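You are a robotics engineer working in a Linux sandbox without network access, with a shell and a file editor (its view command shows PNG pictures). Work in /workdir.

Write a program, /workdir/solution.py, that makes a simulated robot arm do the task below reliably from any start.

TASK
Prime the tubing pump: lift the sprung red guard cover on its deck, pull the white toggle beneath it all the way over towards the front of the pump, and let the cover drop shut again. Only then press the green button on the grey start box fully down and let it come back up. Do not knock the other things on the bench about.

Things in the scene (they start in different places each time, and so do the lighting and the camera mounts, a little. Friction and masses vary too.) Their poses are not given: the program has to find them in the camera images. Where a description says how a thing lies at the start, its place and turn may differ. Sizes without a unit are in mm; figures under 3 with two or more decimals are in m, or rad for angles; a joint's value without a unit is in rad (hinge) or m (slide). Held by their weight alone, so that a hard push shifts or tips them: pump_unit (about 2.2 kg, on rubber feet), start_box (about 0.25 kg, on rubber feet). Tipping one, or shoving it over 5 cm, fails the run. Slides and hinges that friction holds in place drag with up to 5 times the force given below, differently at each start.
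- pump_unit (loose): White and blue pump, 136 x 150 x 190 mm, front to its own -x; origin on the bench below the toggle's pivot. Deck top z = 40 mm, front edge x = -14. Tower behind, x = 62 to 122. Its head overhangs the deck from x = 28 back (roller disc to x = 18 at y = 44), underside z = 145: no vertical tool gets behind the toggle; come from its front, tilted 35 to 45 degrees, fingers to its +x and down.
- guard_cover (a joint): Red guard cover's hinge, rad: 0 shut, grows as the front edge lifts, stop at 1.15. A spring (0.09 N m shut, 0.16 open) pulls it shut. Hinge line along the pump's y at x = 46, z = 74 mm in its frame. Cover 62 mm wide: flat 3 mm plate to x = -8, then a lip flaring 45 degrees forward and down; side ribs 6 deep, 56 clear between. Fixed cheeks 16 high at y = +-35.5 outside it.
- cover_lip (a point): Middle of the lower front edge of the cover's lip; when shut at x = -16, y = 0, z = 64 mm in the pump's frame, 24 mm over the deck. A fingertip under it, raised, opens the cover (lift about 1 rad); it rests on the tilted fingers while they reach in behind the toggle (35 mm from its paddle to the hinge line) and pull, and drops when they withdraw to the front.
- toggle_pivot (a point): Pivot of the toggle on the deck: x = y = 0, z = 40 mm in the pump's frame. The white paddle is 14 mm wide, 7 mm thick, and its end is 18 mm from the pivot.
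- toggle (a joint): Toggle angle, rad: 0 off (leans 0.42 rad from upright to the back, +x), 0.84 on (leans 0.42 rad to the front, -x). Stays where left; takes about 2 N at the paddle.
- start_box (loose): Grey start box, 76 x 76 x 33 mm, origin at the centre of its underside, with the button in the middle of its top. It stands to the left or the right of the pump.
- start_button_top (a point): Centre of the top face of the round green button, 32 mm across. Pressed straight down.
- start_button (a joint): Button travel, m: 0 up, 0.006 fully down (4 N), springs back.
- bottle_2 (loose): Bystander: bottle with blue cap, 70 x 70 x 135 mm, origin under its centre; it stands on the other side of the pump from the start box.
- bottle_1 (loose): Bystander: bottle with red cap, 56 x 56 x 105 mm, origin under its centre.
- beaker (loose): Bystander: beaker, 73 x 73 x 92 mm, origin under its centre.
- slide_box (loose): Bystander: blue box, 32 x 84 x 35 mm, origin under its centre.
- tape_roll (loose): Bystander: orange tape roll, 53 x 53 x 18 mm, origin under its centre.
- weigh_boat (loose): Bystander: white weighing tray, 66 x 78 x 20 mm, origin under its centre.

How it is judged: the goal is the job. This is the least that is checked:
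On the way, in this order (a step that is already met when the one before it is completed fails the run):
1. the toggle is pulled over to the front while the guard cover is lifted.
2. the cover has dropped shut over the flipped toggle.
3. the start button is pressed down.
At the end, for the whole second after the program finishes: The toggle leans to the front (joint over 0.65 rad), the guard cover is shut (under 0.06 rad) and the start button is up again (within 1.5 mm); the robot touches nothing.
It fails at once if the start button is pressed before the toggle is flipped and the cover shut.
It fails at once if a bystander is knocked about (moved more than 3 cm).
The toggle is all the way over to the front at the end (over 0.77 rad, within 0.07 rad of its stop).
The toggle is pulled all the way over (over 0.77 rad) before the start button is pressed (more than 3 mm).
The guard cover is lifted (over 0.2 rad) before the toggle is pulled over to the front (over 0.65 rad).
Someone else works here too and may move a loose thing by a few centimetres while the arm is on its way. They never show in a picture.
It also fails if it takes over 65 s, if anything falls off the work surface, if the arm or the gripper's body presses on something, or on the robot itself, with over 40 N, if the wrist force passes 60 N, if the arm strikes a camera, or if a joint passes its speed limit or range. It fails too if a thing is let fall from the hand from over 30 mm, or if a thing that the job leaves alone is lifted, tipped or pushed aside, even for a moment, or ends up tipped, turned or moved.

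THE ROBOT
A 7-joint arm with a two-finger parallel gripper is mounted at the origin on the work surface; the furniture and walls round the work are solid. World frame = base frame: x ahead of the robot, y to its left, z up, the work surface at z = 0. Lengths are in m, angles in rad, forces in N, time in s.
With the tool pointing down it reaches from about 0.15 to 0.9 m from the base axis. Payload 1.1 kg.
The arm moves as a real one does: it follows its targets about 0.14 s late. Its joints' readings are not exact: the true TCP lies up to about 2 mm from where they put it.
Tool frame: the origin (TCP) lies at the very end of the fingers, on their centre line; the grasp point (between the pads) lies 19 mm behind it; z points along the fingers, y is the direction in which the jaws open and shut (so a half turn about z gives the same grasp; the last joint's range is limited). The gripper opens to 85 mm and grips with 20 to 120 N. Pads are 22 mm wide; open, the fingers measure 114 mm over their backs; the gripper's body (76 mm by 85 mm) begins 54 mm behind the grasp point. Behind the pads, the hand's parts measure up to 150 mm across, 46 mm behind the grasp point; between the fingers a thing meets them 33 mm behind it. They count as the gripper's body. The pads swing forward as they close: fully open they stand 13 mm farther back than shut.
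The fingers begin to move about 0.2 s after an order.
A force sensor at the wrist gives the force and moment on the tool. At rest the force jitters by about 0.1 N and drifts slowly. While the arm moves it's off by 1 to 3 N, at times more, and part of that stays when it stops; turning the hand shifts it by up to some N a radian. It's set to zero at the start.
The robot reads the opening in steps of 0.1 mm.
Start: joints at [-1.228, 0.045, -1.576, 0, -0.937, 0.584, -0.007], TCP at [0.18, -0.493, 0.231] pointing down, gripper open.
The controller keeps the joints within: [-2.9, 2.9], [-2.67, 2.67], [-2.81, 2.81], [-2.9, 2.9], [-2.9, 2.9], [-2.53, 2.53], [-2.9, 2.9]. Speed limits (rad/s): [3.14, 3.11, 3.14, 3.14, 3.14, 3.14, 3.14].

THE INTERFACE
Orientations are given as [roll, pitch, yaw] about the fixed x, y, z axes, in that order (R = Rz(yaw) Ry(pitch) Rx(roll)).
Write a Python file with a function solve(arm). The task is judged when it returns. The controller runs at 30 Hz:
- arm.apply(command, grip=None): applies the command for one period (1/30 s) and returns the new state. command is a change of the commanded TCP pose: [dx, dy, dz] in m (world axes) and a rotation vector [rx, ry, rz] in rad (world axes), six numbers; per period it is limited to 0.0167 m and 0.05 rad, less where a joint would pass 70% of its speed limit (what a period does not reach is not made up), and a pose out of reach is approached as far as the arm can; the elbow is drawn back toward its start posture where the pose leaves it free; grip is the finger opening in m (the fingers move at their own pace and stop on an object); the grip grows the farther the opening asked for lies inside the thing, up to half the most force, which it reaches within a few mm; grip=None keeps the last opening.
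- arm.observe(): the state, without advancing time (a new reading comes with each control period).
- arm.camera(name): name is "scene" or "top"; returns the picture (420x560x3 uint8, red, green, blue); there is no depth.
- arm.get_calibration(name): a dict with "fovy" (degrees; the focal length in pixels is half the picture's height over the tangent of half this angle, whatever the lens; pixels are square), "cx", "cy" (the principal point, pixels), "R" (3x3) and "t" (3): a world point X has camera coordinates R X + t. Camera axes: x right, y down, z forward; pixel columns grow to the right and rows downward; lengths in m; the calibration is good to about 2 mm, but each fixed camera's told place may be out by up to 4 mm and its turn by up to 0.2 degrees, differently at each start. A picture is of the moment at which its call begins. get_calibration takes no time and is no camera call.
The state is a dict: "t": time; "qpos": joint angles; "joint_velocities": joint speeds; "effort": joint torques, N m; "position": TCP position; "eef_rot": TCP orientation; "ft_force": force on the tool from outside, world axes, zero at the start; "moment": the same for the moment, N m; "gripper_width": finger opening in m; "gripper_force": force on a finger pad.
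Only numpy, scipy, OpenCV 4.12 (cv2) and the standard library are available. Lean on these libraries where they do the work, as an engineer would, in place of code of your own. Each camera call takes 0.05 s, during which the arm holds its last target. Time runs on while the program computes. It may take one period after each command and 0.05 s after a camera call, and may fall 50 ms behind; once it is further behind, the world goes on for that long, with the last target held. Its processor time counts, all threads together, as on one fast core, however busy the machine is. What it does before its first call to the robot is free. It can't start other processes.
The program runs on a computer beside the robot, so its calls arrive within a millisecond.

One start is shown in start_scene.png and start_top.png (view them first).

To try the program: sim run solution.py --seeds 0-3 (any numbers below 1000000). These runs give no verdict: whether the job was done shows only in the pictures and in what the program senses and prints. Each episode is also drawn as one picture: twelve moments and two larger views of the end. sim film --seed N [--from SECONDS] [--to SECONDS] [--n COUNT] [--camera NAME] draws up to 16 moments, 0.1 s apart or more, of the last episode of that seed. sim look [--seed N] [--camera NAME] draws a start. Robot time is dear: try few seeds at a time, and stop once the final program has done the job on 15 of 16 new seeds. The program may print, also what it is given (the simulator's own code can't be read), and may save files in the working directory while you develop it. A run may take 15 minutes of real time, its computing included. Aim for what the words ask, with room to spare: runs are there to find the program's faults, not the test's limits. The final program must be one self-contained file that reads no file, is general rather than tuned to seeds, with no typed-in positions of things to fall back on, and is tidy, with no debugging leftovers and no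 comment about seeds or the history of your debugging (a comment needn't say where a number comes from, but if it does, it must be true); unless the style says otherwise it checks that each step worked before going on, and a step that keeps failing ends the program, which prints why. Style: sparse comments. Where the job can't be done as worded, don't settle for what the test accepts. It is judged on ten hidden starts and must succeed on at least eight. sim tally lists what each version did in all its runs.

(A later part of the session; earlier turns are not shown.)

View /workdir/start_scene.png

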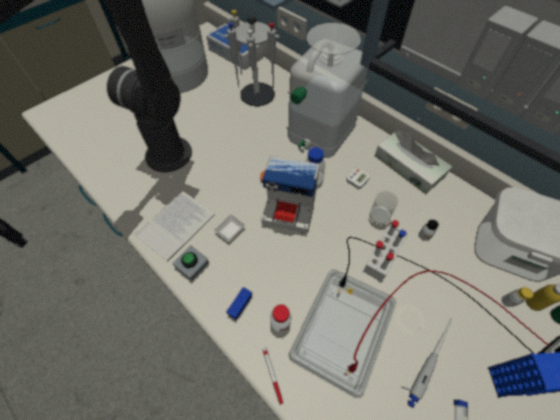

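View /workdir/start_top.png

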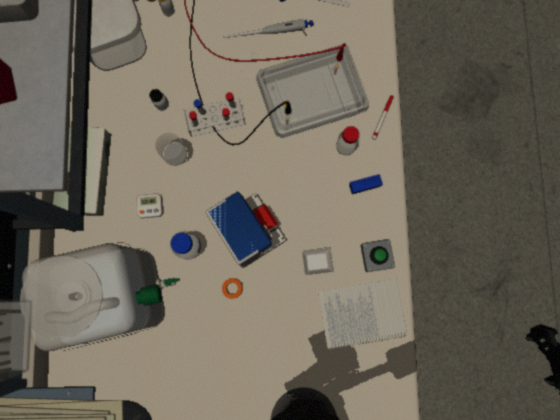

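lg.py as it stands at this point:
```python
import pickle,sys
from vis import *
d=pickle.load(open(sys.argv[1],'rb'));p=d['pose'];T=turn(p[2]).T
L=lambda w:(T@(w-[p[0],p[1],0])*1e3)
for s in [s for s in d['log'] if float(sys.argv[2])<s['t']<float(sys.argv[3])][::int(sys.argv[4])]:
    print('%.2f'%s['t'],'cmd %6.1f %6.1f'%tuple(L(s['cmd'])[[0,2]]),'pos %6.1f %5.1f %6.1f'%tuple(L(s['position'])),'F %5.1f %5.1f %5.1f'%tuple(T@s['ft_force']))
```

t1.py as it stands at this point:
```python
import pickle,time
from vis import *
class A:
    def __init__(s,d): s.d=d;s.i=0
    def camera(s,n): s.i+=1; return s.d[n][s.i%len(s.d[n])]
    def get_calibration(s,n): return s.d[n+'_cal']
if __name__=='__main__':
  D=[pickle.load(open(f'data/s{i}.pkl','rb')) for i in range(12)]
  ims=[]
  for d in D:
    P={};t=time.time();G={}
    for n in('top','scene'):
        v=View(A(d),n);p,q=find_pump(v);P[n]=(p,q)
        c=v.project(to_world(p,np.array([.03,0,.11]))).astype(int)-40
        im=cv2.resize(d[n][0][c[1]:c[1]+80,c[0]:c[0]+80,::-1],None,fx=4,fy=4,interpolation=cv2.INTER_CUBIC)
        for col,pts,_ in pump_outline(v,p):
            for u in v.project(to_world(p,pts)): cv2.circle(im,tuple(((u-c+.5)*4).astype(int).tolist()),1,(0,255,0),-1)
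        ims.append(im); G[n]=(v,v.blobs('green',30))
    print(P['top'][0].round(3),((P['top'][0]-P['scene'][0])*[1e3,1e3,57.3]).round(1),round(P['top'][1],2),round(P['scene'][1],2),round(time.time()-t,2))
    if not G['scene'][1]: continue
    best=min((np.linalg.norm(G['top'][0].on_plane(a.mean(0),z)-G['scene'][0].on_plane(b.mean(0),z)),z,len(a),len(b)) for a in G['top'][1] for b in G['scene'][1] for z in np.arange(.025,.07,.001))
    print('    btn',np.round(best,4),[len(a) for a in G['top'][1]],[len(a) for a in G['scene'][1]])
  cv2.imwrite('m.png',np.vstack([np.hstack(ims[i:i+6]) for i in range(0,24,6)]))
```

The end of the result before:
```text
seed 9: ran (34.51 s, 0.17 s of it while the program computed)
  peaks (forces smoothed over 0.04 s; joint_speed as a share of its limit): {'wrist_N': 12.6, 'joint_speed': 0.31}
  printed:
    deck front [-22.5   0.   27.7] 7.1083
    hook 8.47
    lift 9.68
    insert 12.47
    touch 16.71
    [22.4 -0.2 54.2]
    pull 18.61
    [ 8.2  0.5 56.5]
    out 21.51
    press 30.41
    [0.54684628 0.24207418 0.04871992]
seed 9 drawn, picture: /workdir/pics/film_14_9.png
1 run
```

```bash
cd /workdir; python3 lg.py e.pkl 8.4 18 5;echo; python3 lg.py e.pkl 18 22.4 2; echo; python3 lg.py e.pkl 22.4 26 6; python3 lg.py e.pkl 31.4 33.8 2
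python3 -c "
import pickle,cv2,numpy as np
d=pickle.load(open('e.pkl','rb'));P=d['pics'][4:]
cv2.imwrite('m.png',np.vstack([np.hstack([cv2.resize(p[2][100:300,180:380,::-1],None,fx=2,fy=2,interpolation=cv2.INTER_CUBIC) for p in P[k::2]]) for k in(0,1)]))"
```

View /workdir/m.png

View /workdir/pics/film_14_9.png

```text
8.41 cmd  -26.3   41.1 pos  -26.8  -0.0   41.6 F  -0.1   0.3  -0.5
8.57 cmd  -25.8   41.1 pos  -26.8   0.1   41.7 F  -0.1   0.3  -0.5
8.74 cmd  -23.4   41.1 pos  -26.8  -0.0   42.0 F   0.1   0.2  -0.3
8.91 cmd  -20.6   41.1 pos  -25.7  -0.6   43.4 F  -0.4  -0.6  -0.1
9.07 cmd  -19.3   41.1 pos  -22.3   0.1   42.5 F   0.0   0.5  -0.5
9.24 cmd  -19.3   42.3 pos  -20.5   0.5   42.0 F  -0.3   0.0  -0.1
9.41 cmd  -19.4   45.1 pos  -20.1   0.2   43.4 F  -0.2   0.1  -0.5
9.57 cmd  -19.4   47.5 pos  -20.0   0.1   45.7 F  -0.4   0.4  -0.4
9.74 cmd  -19.4   48.0 pos  -20.0   0.0   47.2 F  -1.9  -0.2  -2.0
9.91 cmd  -19.5   48.9 pos  -19.9   0.1   47.6 F  -3.7  -1.3  -2.4
10.07 cmd  -19.8   51.0 pos  -19.9   0.1   48.8 F  -5.9  -0.5  -2.8
10.24 cmd  -20.1   54.3 pos  -19.8   0.0   51.4 F  -6.5  -0.2  -2.9
10.41 cmd  -20.2   58.7 pos  -19.6  -0.0   55.1 F  -6.8  -0.1  -2.7
10.57 cmd  -19.9   63.8 pos  -19.3  -0.1   59.7 F  -6.5   0.6  -2.4
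10.74 cmd  -19.1   69.5 pos  -19.1  -0.1   65.1 F  -7.1   0.4  -1.9
10.91 cmd  -17.7   75.4 pos  -18.7  -0.1   70.9 F  -7.8   0.3  -1.2
11.07 cmd  -15.8   81.1 pos  -17.6   0.3   76.8 F  -1.6  -0.9  -2.2
11.24 cmd  -13.3   86.5 pos  -15.4   0.3   82.8 F  -2.2  -1.7  -2.5
11.41 cmd  -10.7   91.2 pos  -12.9   0.3   88.1 F  -1.7  -1.3  -2.5
11.57 cmd   -8.1   95.1 pos  -10.5   0.4   92.7 F  -1.8  -0.2  -2.3
11.74 cmd   -5.8   98.0 pos   -8.3   0.3   96.6 F  -1.0   0.3  -3.1
11.91 cmd   -4.0  100.0 pos   -6.6  -0.0   99.6 F  -1.4   1.1  -2.5
12.07 cmd   -3.1  101.1 pos   -5.0  -0.6  101.9 F  -1.5   1.6  -2.5
12.24 cmd   -2.9  101.2 pos   -4.1  -0.5  102.6 F  -3.2   0.7  -1.1
12.41 cmd   -2.9  101.2 pos   -3.9  -0.4  102.6 F  -3.7  -0.2  -0.3
12.68 cmd   -2.9  101.2 pos   -3.3  -0.0  102.3 F  -3.7  -0.7  -0.3
12.84 cmd   -2.5  100.7 pos   -3.1   0.2  102.1 F  -3.8  -0.8  -0.4
13.01 cmd   -1.9   99.9 pos   -2.5   0.6  101.7 F  -3.8  -0.9  -0.3
13.18 cmd   -1.1   98.7 pos   -1.8   1.0  101.1 F  -4.1   0.0  -0.3
13.34 cmd    0.1   97.1 pos   -1.0   0.7  100.1 F  -4.0   0.7  -0.4
13.51 cmd    1.4   95.2 pos   -0.0   0.2   98.9 F  -3.7   0.7  -0.5
13.68 cmd    3.0   92.9 pos    1.3  -0.3   96.8 F  -3.7   0.1  -0.4
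13.84 cmd    4.8   90.5 pos    2.9  -0.1   93.6 F  -3.6   0.1  -0.4
14.01 cmd    6.7   87.8 pos    4.8   0.1   90.7 F  -3.6   0.4  -0.2
14.18 cmd    8.7   85.0 pos    6.7   0.1   87.9 F  -3.8   0.3  -0.1
14.34 cmd   10.8   82.1 pos    8.7   0.1   85.1 F  -3.9  -0.2  -0.4
14.51 cmd   12.9   79.1 pos   10.8   0.1   82.1 F  -3.8  -0.1  -0.6
14.68 cmd   15.0   76.1 pos   12.0  -0.5   79.6 F  -8.1   0.6   4.0
14.84 cmd   17.1   73.2 pos   14.3  -0.5   76.6 F  -3.0   0.4  -1.2
15.01 cmd   19.1   70.4 pos   17.6   0.4   73.0 F  -2.1  -0.9  -1.4
15.18 cmd   21.0   67.8 pos   19.3   0.1   70.4 F  -3.2  -0.6  -0.6
15.34 cmd   22.7   65.3 pos   21.1   0.1   67.9 F  -3.0   0.1  -1.2
15.51 cmd   24.3   63.2 pos   22.7   0.2   65.5 F  -3.2   0.3  -0.9
15.68 cmd   25.6   61.3 pos   24.0   0.0   63.5 F  -4.4   0.1   1.1
15.84 cmd   26.7   59.8 pos   24.1  -0.6   62.4 F  -7.4   0.7   3.7
16.01 cmd   27.5   58.7 pos   25.1  -1.1   61.1 F  -6.6   0.1   3.1
16.18 cmd   28.0   57.9 pos   26.1  -0.9   59.9 F  -5.8   0.0   2.1
16.34 cmd   28.3   57.5 pos   27.1  -0.5   58.9 F  -4.3  -0.4   0.5
16.51 cmd   28.3   57.5 pos   28.0   0.2   58.0 F  -2.9   0.0  -0.9
16.68 cmd   28.3   57.5 pos   28.0   0.1   57.9 F  -2.9   0.3  -1.1
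16.94 cmd   28.3   57.5 pos   28.0   0.1   57.9 F  -3.0   0.3  -1.0
17.11 cmd   27.9   57.2 pos   28.0   0.1   57.9 F  -3.0   0.5  -0.9
17.27 cmd   27.2   56.7 pos   28.0   0.2   57.7 F  -3.0   0.1  -0.8
17.44 cmd   26.5   56.3 pos   28.1   0.4   56.9 F  -3.1  -0.0  -0.6
17.61 cmd   25.9   55.8 pos   27.6   0.7   56.2 F  -2.4  -0.7  -1.5
17.77 cmd   25.2   55.3 pos   26.6   1.0   55.5 F  -2.0  -0.5  -1.8
17.94 cmd   24.5   54.8 pos   25.5   0.8   55.2 F  -1.6   0.6  -2.0

18.01 cmd   24.2   54.6 pos   25.1   0.5   55.3 F  -1.8   0.7  -2.2
18.07 cmd   23.9   54.4 pos   24.7   0.2   55.3 F  -1.7   0.5  -2.1
18.14 cmd   23.7   54.3 pos   24.3   0.0   55.3 F  -1.6   0.9  -2.3
18.21 cmd   23.4   54.1 pos   24.0  -0.1   55.2 F  -1.6   0.7  -2.0
18.27 cmd   23.1   53.9 pos   23.8  -0.2   55.1 F  -1.6   0.5  -2.2
18.34 cmd   22.9   53.7 pos   23.5  -0.2   54.9 F  -1.6   0.6  -2.1
18.41 cmd   22.6   53.5 pos   23.2  -0.3   54.8 F  -1.5   0.4  -2.3
18.48 cmd   22.3   53.3 pos   22.8  -0.2   54.5 F  -1.6   0.1  -2.3
18.54 cmd   22.0   53.1 pos   22.5  -0.2   54.3 F  -0.6   0.1  -1.7
18.61 cmd   21.8   52.9 pos   22.4  -0.2   54.2 F   0.4  -0.0  -0.8
18.68 cmd   21.4   53.0 pos   22.3  -0.1   54.2 F   1.2  -0.4  -0.4
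18.74 cmd   21.0   53.1 pos   22.2  -0.1   54.2 F   2.4  -0.9  -0.3
18.81 cmd   20.6   53.2 pos   22.1  -0.1   54.2 F   4.1  -1.3  -0.5
18.88 cmd   20.2   53.3 pos   22.0  -0.0   54.3 F   5.1  -1.6  -0.4
18.94 cmd   19.8   53.4 pos   21.7  -0.1   54.4 F   5.4  -1.4   0.1
19.01 cmd   19.4   53.5 pos   21.3  -0.1   54.6 F   5.1  -0.8   0.3
19.07 cmd   19.0   53.6 pos   20.7  -0.1   54.9 F   3.2  -0.3   1.9
19.14 cmd   18.7   53.7 pos   20.1  -0.2   55.1 F   3.4   0.5   3.2
19.21 cmd   18.3   53.8 pos   19.5  -0.2   55.2 F   3.9   0.7   3.9
19.27 cmd   17.9   53.9 pos   18.9  -0.2   55.4 F   4.1   0.7   4.8
19.34 cmd   17.5   54.0 pos   18.4  -0.2   55.5 F   4.1   0.7   6.0
19.41 cmd   17.1   54.1 pos   18.0  -0.2   55.6 F   3.8   0.9   6.0
19.48 cmd   16.7   54.2 pos   17.6  -0.2   55.7 F   3.7   0.8   6.3
19.54 cmd   16.3   54.3 pos   17.1  -0.2   55.8 F   3.2   1.0   6.1
19.61 cmd   15.9   54.4 pos   16.8  -0.2   55.8 F   4.4   1.0   5.4
19.68 cmd   15.6   54.4 pos   16.5  -0.2   55.9 F   4.8   0.6   5.3
19.74 cmd   15.2   54.5 pos   16.3  -0.2   55.9 F   4.6   0.7   5.4
19.81 cmd   14.8   54.6 pos   15.9  -0.1   56.0 F   4.7   0.5   5.3
19.88 cmd   14.4   54.7 pos   15.4  -0.2   56.1 F   4.3   0.8   5.3
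19.94 cmd   14.0   54.8 pos   14.9  -0.2   56.1 F   4.0   0.9   5.2
20.01 cmd   13.6   54.9 pos   14.4  -0.2   56.2 F   3.8   0.8   5.1
20.07 cmd   13.2   55.0 pos   13.9  -0.1   56.2 F   3.7   0.8   4.8
20.14 cmd   12.8   55.1 pos   13.4  -0.1   56.2 F   3.7   0.8   4.7
20.21 cmd   12.4   55.2 pos   12.9  -0.1   56.2 F   3.4   0.7   4.5
20.27 cmd   12.1   55.3 pos   12.5  -0.1   56.2 F   4.2   0.5   4.0
20.34 cmd   11.7   55.4 pos   12.3  -0.1   56.2 F   5.0   0.3   3.7
20.41 cmd   11.3   55.5 pos   12.1  -0.1   56.2 F   5.8  -0.2   3.5
20.48 cmd   10.9   55.6 pos   11.8  -0.1   56.2 F   5.6  -0.3   2.9
20.54 cmd   10.5   55.7 pos   11.4  -0.0   56.2 F   5.0  -0.3   3.0
20.61 cmd   10.1   55.8 pos   10.6  -0.1   56.2 F   2.5  -0.3   3.1
20.68 cmd    9.7   55.9 pos    9.5  -0.1   56.1 F   2.0  -0.3   2.1
20.74 cmd    9.3   56.0 pos    8.8  -0.1   56.0 F   1.9   0.2   1.3
20.81 cmd    9.0   56.1 pos    8.7  -0.0   56.0 F   4.3  -1.4   0.4
20.88 cmd    8.6   56.2 pos    8.6   0.0   56.1 F   5.3  -1.6  -0.2
20.94 cmd    8.2   56.3 pos    8.6   0.1   56.1 F   6.2  -2.4  -0.9
21.01 cmd    7.8   56.4 pos    8.5   0.1   56.1 F   7.4  -3.0  -1.8
21.07 cmd    7.4   56.5 pos    8.5   0.2   56.2 F   8.0  -2.9  -1.6
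21.14 cmd    7.0   56.6 pos    8.4   0.3   56.3 F   8.4  -2.7  -1.5
21.21 cmd    6.6   56.7 pos    8.2   0.5   56.5 F   9.2  -2.8  -2.1
21.27 cmd    6.6   56.7 pos    8.1   0.6   56.6 F   9.9  -2.7  -1.9
21.34 cmd    6.6   56.7 pos    8.1   0.7   56.7 F  10.2  -2.8  -1.7
21.41 cmd    6.6   56.7 pos    8.1   0.7   56.7 F  10.4  -3.0  -1.7
21.48 cmd    6.6   56.7 pos    8.1   0.7   56.7 F  10.4  -2.9  -1.8
21.64 cmd    6.7   56.7 pos    8.1   0.7   56.7 F  10.4  -3.0  -1.7
21.71 cmd    7.0   56.9 pos    8.1   0.7   56.7 F  10.4  -2.9  -1.7
21.77 cmd    7.6   57.3 pos    8.1   0.7   56.7 F  10.3  -2.9  -1.6
21.84 cmd    8.3   57.8 pos    8.1   0.7   56.7 F  10.2  -3.0  -1.7
21.91 cmd    9.0   58.3 pos    8.1   0.7   56.7 F   8.9  -2.9  -0.6
21.98 cmd    9.5   58.7 pos    8.1   0.7   56.7 F   9.0  -2.8  -0.7
22.04 cmd    9.9   58.9 pos    8.1   0.7   56.7 F   8.7  -3.3  -0.9
22.11 cmd    9.9   59.0 pos    8.1   0.7   56.7 F   8.8  -3.6  -1.0
22.18 cmd    9.6   59.5 pos    8.1   0.7   56.7 F   8.6  -3.6  -1.0
22.24 cmd    9.0   60.5 pos    8.1   0.7   56.7 F   8.5  -3.8  -1.2
22.31 cmd    8.2   61.9 pos    8.1   0.8   56.7 F   8.2  -4.3  -1.0
22.38 cmd    7.2   63.7 pos    8.1   0.9   56.9 F   5.2  -1.9  -1.7

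22.41 cmd    6.6   64.7 pos    8.1   1.0   57.3 F   2.9  -0.7  -2.1
22.61 cmd    2.2   72.4 pos    3.6   0.8   64.3 F  -1.2  -0.2  -2.4
22.81 cmd   -2.7   80.9 pos   -0.7   0.0   75.2 F  -1.0   1.0  -2.3
23.01 cmd   -6.9   88.2 pos   -4.9   0.0   84.1 F  -0.9  -0.0  -2.5
23.21 cmd   -9.3   92.4 pos   -8.4   0.0   90.6 F  -1.2   0.7  -2.7
23.41 cmd   -9.7   92.7 pos   -9.9   0.0   93.4 F  -1.1   0.0  -2.4
23.61 cmd  -11.6   89.6 pos  -10.4   0.1   93.5 F  -0.9   0.1  -2.4
23.81 cmd  -14.8   83.4 pos  -12.7   0.3   91.6 F  -1.0  -0.5  -1.7
24.01 cmd  -17.7   75.6 pos  -16.8   0.3   83.0 F  -4.1  -0.9  -0.7
24.21 cmd  -19.3   68.4 pos  -19.5   0.1   74.5 F  -5.0   1.4  -1.4
24.41 cmd  -19.9   64.2 pos  -20.7  -0.1   68.5 F  -4.3   2.3  -1.6
24.61 cmd  -20.5   63.6 pos  -21.1  -0.3   65.2 F  -4.0   2.1  -1.9
24.81 cmd  -24.3   63.6 pos  -21.8  -0.0   64.3 F  -0.5   0.2  -2.0
25.01 cmd  -30.7   63.6 pos  -25.5   1.1   62.6 F  -0.5   0.3  -1.9
25.21 cmd  -37.6   63.6 pos  -32.7  -0.2   64.2 F   0.7  -0.2  -0.2
25.41 cmd  -43.0   63.6 pos  -40.1  -0.3   64.3 F   0.0   0.7   0.0
25.61 cmd  -44.9   63.6 pos  -44.5  -0.3   64.2 F  -0.3   0.2   0.0
25.91 cmd  -44.9   81.5 pos  -44.9   0.8   65.5 F   0.2   0.1  -1.1
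31.41 cmd  207.2   53.5 pos  206.8  43.2   55.3 F  -0.1   0.6   0.2
31.48 cmd  207.2   53.0 pos  206.8  43.2   54.8 F  -0.3   0.5   1.4
31.54 cmd  207.2   52.5 pos  206.8  43.2   54.3 F  -0.4   0.7   1.4
31.61 cmd  207.2   51.9 pos  206.8  43.2   53.9 F  -0.0   0.4   1.4
31.68 cmd  207.2   51.4 pos  206.8  43.2   53.3 F  -0.1   0.7   1.7
31.74 cmd  207.2   50.9 pos  206.8  43.2   52.8 F  -0.2   1.1   1.9
31.81 cmd  207.2   50.3 pos  206.8  43.2   52.2 F  -0.2   1.0   2.4
31.88 cmd  207.2   49.8 pos  206.8  43.2   51.7 F  -0.5   1.1   2.5
31.94 cmd  207.2   49.3 pos  206.8  43.2   51.2 F  -0.4   0.9   2.9
32.01 cmd  207.2   48.7 pos  206.8  43.2   50.6 F  -0.7   0.9   3.1
32.08 cmd  207.2   48.2 pos  206.8  43.2   50.1 F  -0.4   1.0   3.2
32.14 cmd  207.2   47.7 pos  206.8  43.2   49.6 F  -0.3   1.0   3.4
32.21 cmd  207.2   47.1 pos  206.8  43.2   49.0 F  -0.4   1.3   3.7
32.27 cmd  207.2   46.6 pos  206.8  43.1   48.7 F  -0.9   2.2   9.7
32.34 cmd  207.2   46.6 pos  206.8  43.1   48.7 F  -1.0   2.8  11.0
32.41 cmd  207.2   46.6 pos  206.8  43.1   48.7 F  -1.2   3.2  12.1
32.48 cmd  207.2   46.6 pos  206.8  43.1   48.7 F  -1.0   3.2  12.1
32.54 cmd  207.2   46.6 pos  206.8  43.1   48.7 F  -1.1   3.3  12.0
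32.61 cmd  207.2   47.3 pos  206.8  43.1   48.7 F  -1.1   3.3  12.1
32.67 cmd  207.2   52.6 pos  206.8  43.1   48.7 F  -1.2   3.4  12.0
32.74 cmd  207.2   62.6 pos  206.8  43.1   48.7 F  -1.2   3.2  11.2
32.81 cmd  207.2   76.2 pos  206.7  43.3   50.4 F  -0.1  -2.6   1.1
32.88 cmd  207.2   92.1 pos  206.2  45.4   57.7 F  -0.4  -0.9  -1.6
32.94 cmd  207.2  108.3 pos  205.8  46.8   70.9 F  -0.9   0.8  -1.3
33.01 cmd  207.2  123.3 pos  206.2  45.2   88.4 F  -0.1  -0.8  -0.6
33.08 cmd  207.2  135.3 pos  206.7  43.3  106.6 F  -0.2  -0.0  -1.1
33.14 cmd  207.2  143.0 pos  207.1  42.1  122.9 F  -1.2   0.4   0.6
33.21 cmd  207.2  145.7 pos  207.2  41.6  135.5 F  -1.1  -1.6   0.2
```

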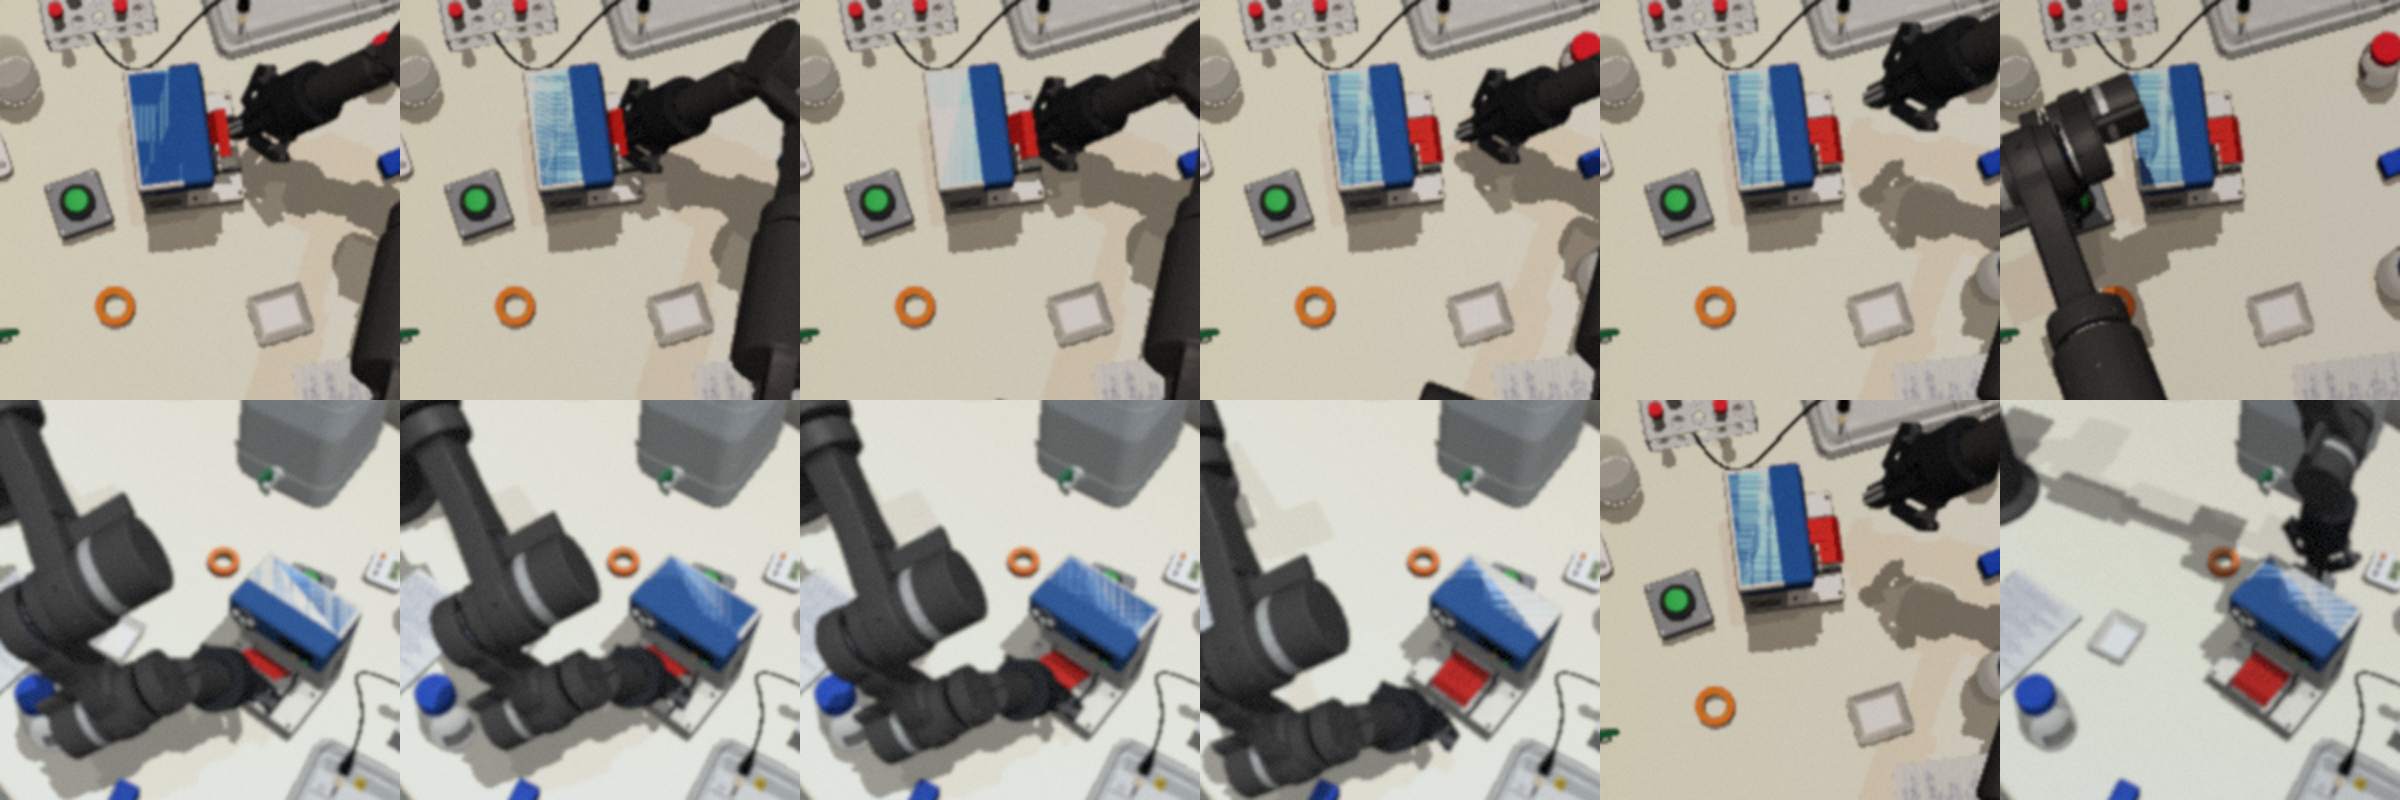

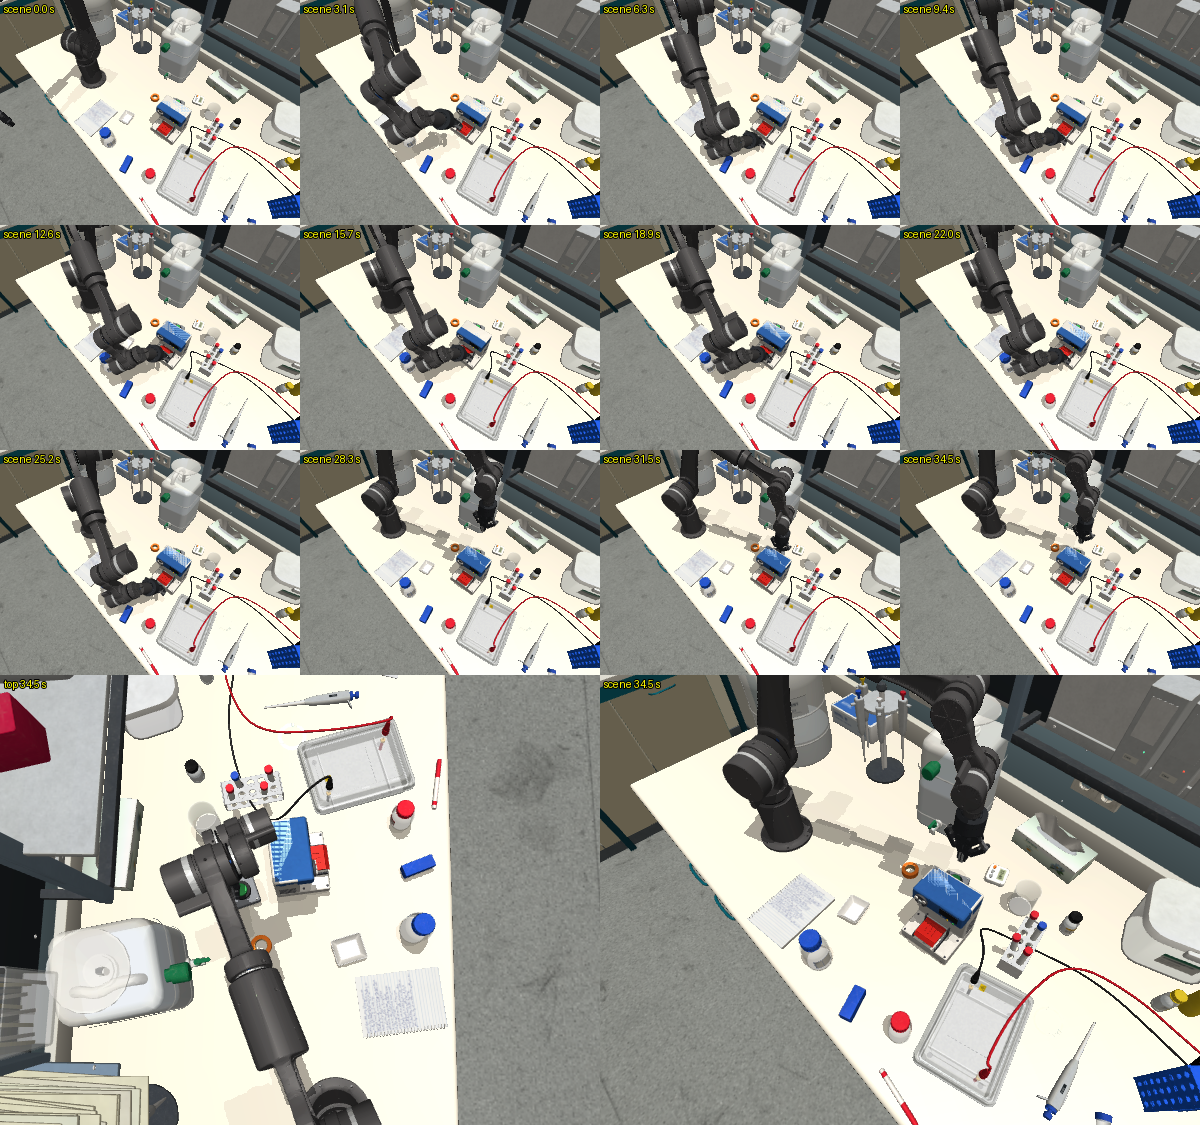

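```bash
cd /workdir; time sim look --seed 100 --camera top; for i in $(seq 101 159); do sim look --seed $i --camera top >/dev/null || break; done; ls pics | head -5; ls pics | wc -l; python3 -c "
import cv2,glob;print(cv2.imread(sorted(glob.glob('pics/look*'))[0]).shape)"
```

```text
picture: /workdir/pics/look_1.png
film_13_0.png
film_14_9.png
look_1.png
look_10.png
look_11.png
62
(420, 560, 3)

real	0m3.001s
user	0m0.032s
sys	0m0.008s
```

```bash
cd /workdir; cat > t3.py <<'E'
from t1 import *
d=pickle.load(open('data/s10.pkl','rb'));ims=[]
for i in range(1,61):
    im=cv2.imread(f'pics/look_{i}.png');d['top']=[im[...,::-1]]
    v=View(A(d),'top');p,q=search_pump(v)
    L=lambda w:(turn(p[2]).T@(w-[p[0],p[1],0])*1e3)[:2].round().astype(int)
    o=[]
    for c,z,lo,hi in(('red',.105,170,330),('blue',.135,280,480),('green',.055,80,160)):
        for b in v.blobs(c,lo):
            r=cv2.minEnclosingCircle(b.astype(np.float32))[1]
            if len(b)<hi and len(b)>.8*np.pi*r*r: o.append((c,L(v.on_plane(b.mean(0),z)).tolist()))
            if c=='green' and len(b)<hi and len(b)>.8*np.pi*r*r:o.append(v.on_plane(b.mean(0),z)[:2].round(2).tolist())
    print(99+i,p.round(2),round(q,2),o); ims.append(im[90:340,110:440])
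cv2.imwrite('m.png',np.vstack([np.hstack(ims[i:i+6]) for i in range(0,48,6)]))
E
python3 t3.py
```

View /workdir/m.png

```text
100 [0.61 0.13 1.64] 0.81 [('red', [-267, -67]), ('blue', [-326, 179]), ('green', [90, 161]), [0.45, 0.2]]
101 [0.5  0.06 1.43] 0.81 [('red', [-211, -152]), ('blue', [206, 90]), ('green', [-178, -18]), [0.49, -0.12]]
102 [ 0.48 -0.09  1.13] 0.69 [('red', [51, -229]), ('blue', [323, 178]), ('green', [-100, -30]), [0.46, -0.2]]
103 [0.6  0.03 1.79] 0.75 [('red', [-203, -28]), ('blue', [-230, 220]), ('green', [216, 190]), [0.37, 0.2]]
104 [ 0.59 -0.01  1.31] 0.64 [('blue', [-275, 40]), ('green', [193, 214]), [0.44, 0.23]]
105 [ 0.54 -0.04  1.4 ] 0.72 [('red', [-140, -215]), ('blue', [273, 135]), ('green', [-201, -13]), [0.52, -0.24]]
106 [0.58 0.04 1.5 ] 0.73 [('red', [-197, -131]), ('blue', [-262, 118]), ('green', [214, 12]), [0.58, 0.25]]
107 [0.53 0.   1.78] 0.69 [('red', [-190, -106]), ('blue', [279, 15]), ('green', [-95, 107]), [0.45, -0.11]]
108 [ 0.49 -0.01  1.23] 0.68 [('red', [-54, -209]), ('blue', [215, 107]), ('green', [-215, -22]), [0.43, -0.22]]
109 [0.5  0.06 1.5 ] 0.75 [('red', [-189, -202]), ('blue', [-269, 87]), ('green', [288, -2]), [0.52, 0.35]]
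110 [0.56 0.12 1.93] 0.77 [('red', [-279, 12]), ('blue', [-231, 269]), ('green', [196, 152]), [0.35, 0.25]]
111 [ 0.46 -0.    1.89] 0.64 [('red', [-243, -168]), ('blue', [-217, 144]), ('green', [195, -126]), [0.52, 0.22]]
112 [0.55 0.13 1.97] 0.76 [('red', [-322, -4]), ('blue', [-257, 280]), ('green', [181, 183]), [0.32, 0.23]]
113 [ 0.51 -0.01  1.36] 0.78 [('blue', [283, 120]), ('green', [-196, 20]), [0.45, -0.2]]
114 [ 0.5  -0.01  2.15] 0.72 [('red', [-247, -16]), ('blue', [-177, 198]), ('green', [241, -69]), [0.43, 0.23]]
115 [0.6  0.14 2.42] 0.72 [('red', [-248, 209]), ('blue', [220, -13]), ('green', [-182, 391]), [0.48, -0.27]]
116 [0.56 0.14 1.88] 0.78 [('red', [-367, -35]), ('blue', [-302, 260]), ('green', [210, -87]), [0.58, 0.37]]
117 [0.56 0.02 1.47] 0.7 [('red', [-178, -170]), ('blue', [226, 138]), ('green', [-223, 20]), [0.51, -0.2]]
118 [0.48 0.   1.52] 0.78 [('red', [-117, -207]), ('blue', [268, 50]), ('green', [-195, -64]), [0.53, -0.2]]
119 [0.59 0.02 1.79] 0.75 [('red', [-205, -75]), ('blue', [-200, 183]), ('green', [254, 153]), [0.39, 0.23]]
120 [ 0.61 -0.04  2.08] 0.7 [('red', [-162, -34]), ('blue', [-56, 187]), ('green', [361, -93]), [0.51, 0.32]]
121 [ 0.57 -0.03  1.44] 0.78 [('red', [-116, -143]), ('blue', [316, 127]), ('green', [-146, 3]), [0.55, -0.17]]
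122 [ 0.6  -0.08  1.64] 0.73 [('red', [-71, -88]), ('blue', [-106, 120]), ('green', [331, -16]), [0.6, 0.25]]
123 [ 0.53 -0.13  1.17] 0.72 [('red', [66, -165]), ('blue', [396, 204]), ('green', [-106, 8]), [0.48, -0.22]]
124 [ 0.59 -0.    2.13] 0.67 [('red', [-183, 27]), ('blue', [-147, 275]), ('green', [309, -75]), [0.49, 0.3]]
125 [0.52 0.11 1.35] 0.7 [('red', [-281, -283]), ('blue', [53, 194]), ('green', [-373, -125]), [0.56, -0.28]]
126 [ 0.58 -0.01  2.06] 0.68 [('red', [-197, -26]), ('blue', [-132, 199]), ('green', [325, -66]), [0.48, 0.31]]
127 [ 0.59 -0.    1.58] 0.66 [('red', [-180, -111]), ('blue', [-225, 126]), ('green', [247, 44]), [0.55, 0.24]]
128 [0.55 0.09 1.75] 0.74 [('red', [-245, -112]), ('blue', [224, 36]), ('green', [-256, 87]), [0.5, -0.18]]
129 [0.52 0.02 1.97] 0.75 [('red', [-217, -67]), ('blue', [249, -15]), ('green', [-223, 98]), [0.52, -0.22]]
130 [ 0.51 -0.04  1.83] 0.74 [('red', [-163, -130]), ('blue', [-68, 116]), ('green', [303, 20]), [0.41, 0.25]]
131 [0.5  0.03 1.13] 0.79 [('red', [-139, -287]), ('blue', [-268, -75]), ('green', [320, 72]), [0.58, 0.35]]
132 [0.59 0.03 1.58] 0.76 [('red', [-218, -116]), ('blue', [-249, 83]), ('green', [225, 51]), [0.54, 0.25]]
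133 [ 0.55 -0.03  1.8 ] 0.75 [('red', [-210, -120]), ('blue', [316, 47]), ('green', [-182, 126]), [0.47, -0.23]]
134 [0.46 0.06 1.61] 0.68 [('red', [-250, -226]), ('blue', [-273, 72]), ('green', [182, 109]), [0.34, 0.23]]
135 [ 0.65 -0.12  1.9 ] 0.68 [('red', [-96, -49]), ('blue', [-25, 213]), ('green', [446, 6]), [0.5, 0.3]]
136 [ 0.55 -0.09  1.17] 0.76 [('red', [-8, -166]), ('blue', [303, 241]), ('green', [-92, 15]), [0.5, -0.17]]
137 [0.64 0.09 2.29] 0.68 [('red', [-287, 135]), ('blue', [-141, 360]), ('green', [211, -60]), [0.55, 0.29]]
138 [ 0.59 -0.04  2.06] 0.72 [('red', [-114, -36]), ('blue', [346, -37]), ('green', [-30, 221]), [0.41, -0.17]]
139 [0.58 0.13 1.52] 0.75 [('blue', [137, 136]), ('green', [-267, 76]), [0.49, -0.13]]
140 [ 0.57 -0.02  1.45] 0.69 [('red', [-83, -106]), ('blue', [-146, 139]), ('green', [242, 62]), [0.54, 0.22]]
141 [0.54 0.1  1.48] 0.78 [('red', [-238, -174]), ('blue', [165, 128]), ('green', [-293, 114]), [0.4, -0.18]]
142 [ 0.59 -0.07  1.56] 0.73 [('red', [-77, -97]), ('blue', [-140, 127]), ('green', [332, 67]), [0.52, 0.26]]
143 [0.49 0.09 2.1 ] 0.72 [('red', [-337, -67]), ('blue', [200, -85]), ('green', [-182, 167]), [0.43, -0.15]]
144 [ 0.53 -0.05  1.61] 0.74 [('red', [-107, -134]), ('blue', [297, 54]), ('green', [-117, 30]), [0.5, -0.17]]
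145 [ 0.62 -0.07  1.43] 0.74 [('red', [-94, -65]), ('blue', [318, 203]), ('green', [-72, 139]), [0.47, -0.12]]
146 [ 0.55 -0.04  1.36] 0.79 [('red', [-64, -165]), ('blue', [294, 157]), ('green', [-221, 39]), [0.46, -0.24]]
147 [0.5  0.05 1.37] 0.78 [('red', [-155, -194]), ('blue', [-258, -11]), ('green', [192, 104]), [0.44, 0.26]]
148 [ 0.6  -0.05  1.61] 0.64 [('red', [-152, -87]), ('blue', [295, 107]), ('green', [-119, 145]), [0.46, -0.17]]
149 [ 0.58 -0.01  1.47] 0.73 [('red', [-185, -95]), ('blue', [283, 150]), ('green', [-251, 158]), [0.4, -0.24]]
150 [0.53 0.06 1.77] 0.72 [('red', [-265, -120]), ('blue', [-279, 175]), ('green', [273, -55]), [0.53, 0.34]]
151 [ 0.48 -0.08  1.53] 0.67 [('red', [-116, -233]), ('blue', [-88, -98]), ('green', [352, -47]), [0.54, 0.27]]
152 [ 0.47 -0.02  1.93] 0.73 [('red', [-262, -156]), ('blue', [-211, 72]), ('green', [250, -121]), [0.5, 0.26]]
153 [ 0.57 -0.01  1.77] 0.74 [('red', [-210, -81]), ('blue', [338, 31]), ('green', [-229, 70]), [0.54, -0.25]]
154 [ 0.6  -0.07  1.61] 0.71 [('red', [-148, -82]), ('blue', [-119, 192]), ('green', [282, 69]), [0.52, 0.21]]
155 [0.6  0.11 1.76] 0.72 [('red', [-271, -55]), ('blue', [223, 112]), ('green', [-333, 116]), [0.55, -0.24]]
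156 [0.52 0.08 1.77] 0.77 [('red', [-296, -79]), ('blue', [225, 51]), ('green', [-329, 53]), [0.54, -0.26]]
157 [ 0.55 -0.05  1.61] 0.76 [('red', [-142, -150]), ('blue', [330, 93]), ('green', [-121, 17]), [0.54, -0.17]]
158 [0.55 0.02 1.48] 0.78 [('red', [-175, -123]), ('blue', [261, 97]), ('green', [-195, 5]), [0.53, -0.17]]
159 [ 0.51 -0.03  1.18] 0.71 [('red', [-67, -194]), ('blue', [255, 184]), ('green', [-160, 54]), [0.4, -0.16]]
```

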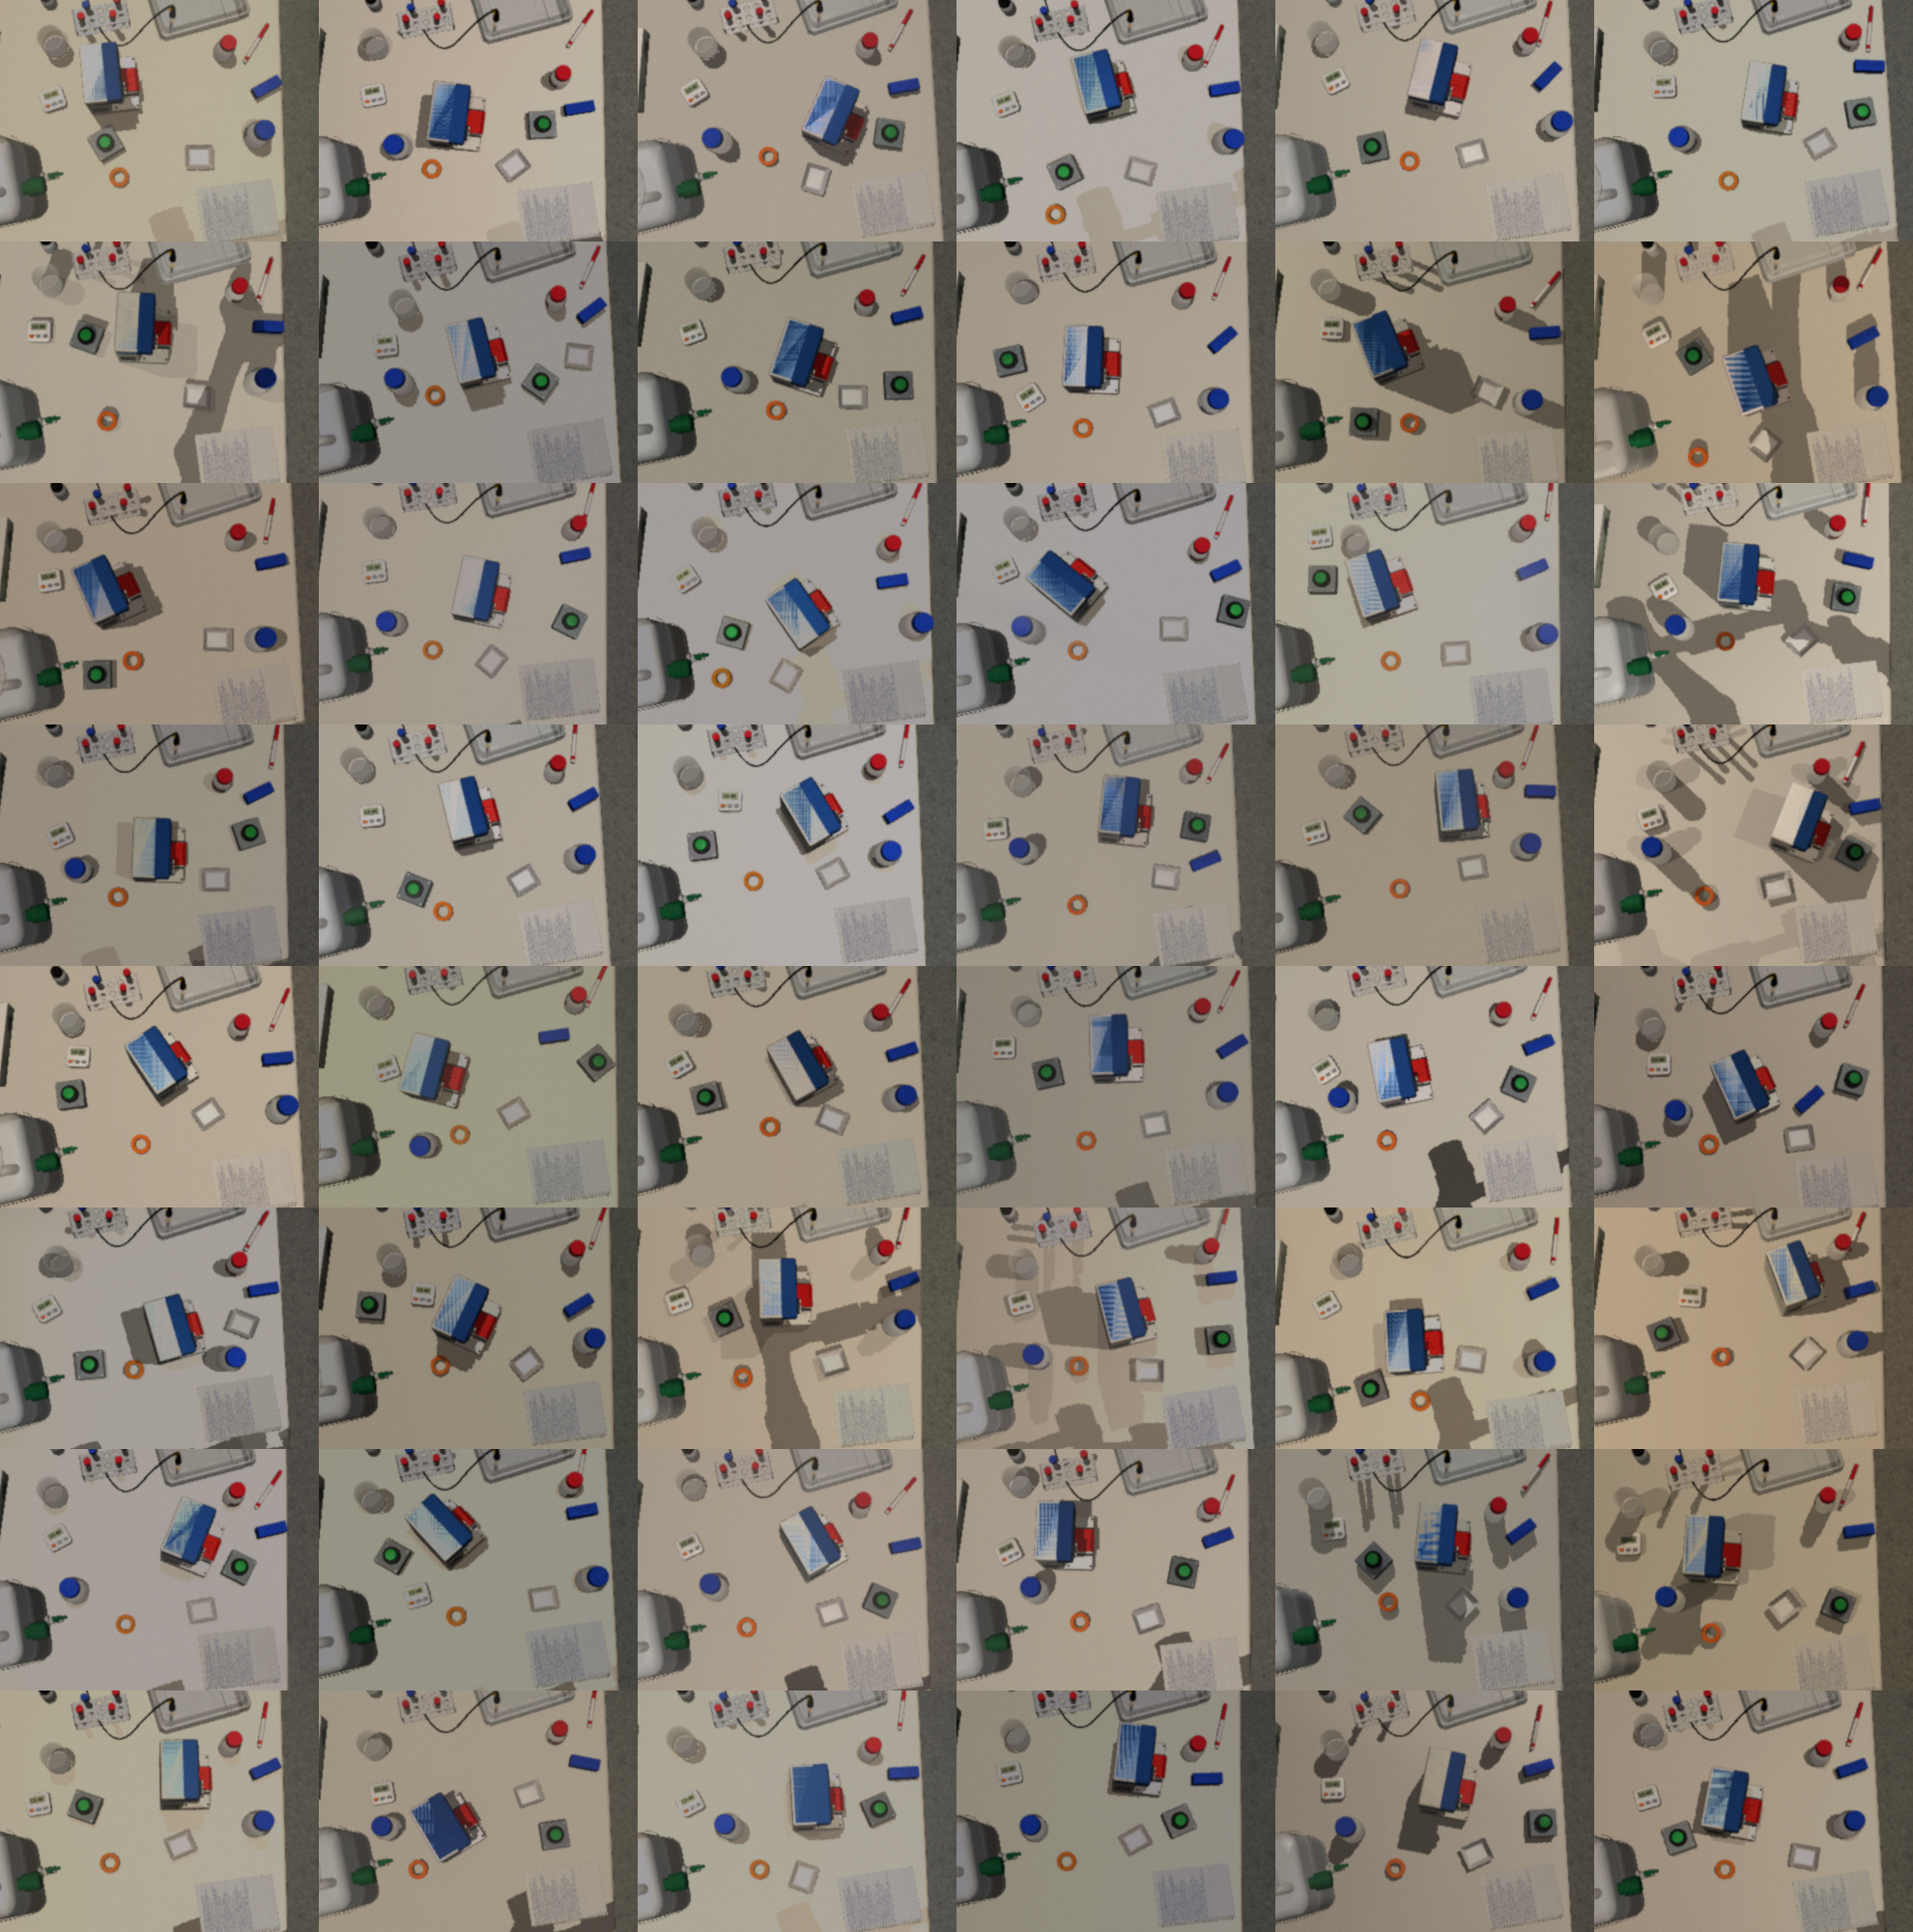

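```bash
cd /workdir; cat > t4.py <<'E'
from t1 import *
d=pickle.load(open('e.pkl','rb'));out=[]
for k in (12,14,13):
    t,n,im=d['pics'][k];s=min(d['log'],key=lambda s:abs(s['t']-t))
    v=View(A({n:[im],n+'_cal':d['cal'][n]}),n);R=Rotation.from_euler('xyz',s['eef_rot']).as_matrix()
    Y,S=np.meshgrid(np.arange(-100,100,1/3),np.arange(-20,260,1/3))
    u=v.project(s['position']+(Y[...,None]*R[:,1]-S[...,None]*R[:,2])*MM).astype(np.float32)
    o=cv2.remap((255*(im[...,::-1]/255)**.6).astype(np.uint8),u[...,0],u[...,1],cv2.INTER_CUBIC);o[::60]=(0,200,255);o[:,::60]=(0,200,255);out.append(o)
cv2.imwrite('m.png',np.hstack(out))
d=pickle.load(open('data/s0.pkl','rb'));a,b=View(A(d),'top'),View(A(d),'scene')
print(min((np.linalg.norm(a.on_plane([157,287],z)-b.on_plane([300,83],z)),*a.on_plane([157,287],z)) for z in np.arange(0,.4,.005)))
for c,z in(('red',.105),('blue',.135),('green',.055)):
  print(c,[(bl.mean(0).round().tolist(),round(np.sqrt(len(bl)/np.pi)*np.linalg.norm(a.on_plane(bl.mean(0),z)-a.on_plane(bl.mean(0)+[1,0],z))*1e3,1)) for bl in a.blobs(c,100)])
E
python3 t4.py
```

View /workdir/m.png

```text
(np.float64(0.008007929094398566), np.float64(0.3330888783589383), np.float64(0.33633880564268237), np.float64(0.27500000000000013))
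red [([289.0, 44.0], np.float64(29.6)), ([13.0, 66.0], np.float64(55.7)), ([354.0, 156.0], np.float64(22.1)), ([291.0, 199.0], np.float64(28.7)), ([240.0, 280.0], np.float64(20.1))]
blue [([267.0, 184.0], np.float64(60.9)), ([387.0, 198.0], np.float64(27.5)), ([200.0, 213.0], np.float64(26.1))]
green [([350.0, 244.0], np.float64(16.6)), ([157.0, 288.0], np.float64(21.6))]
```

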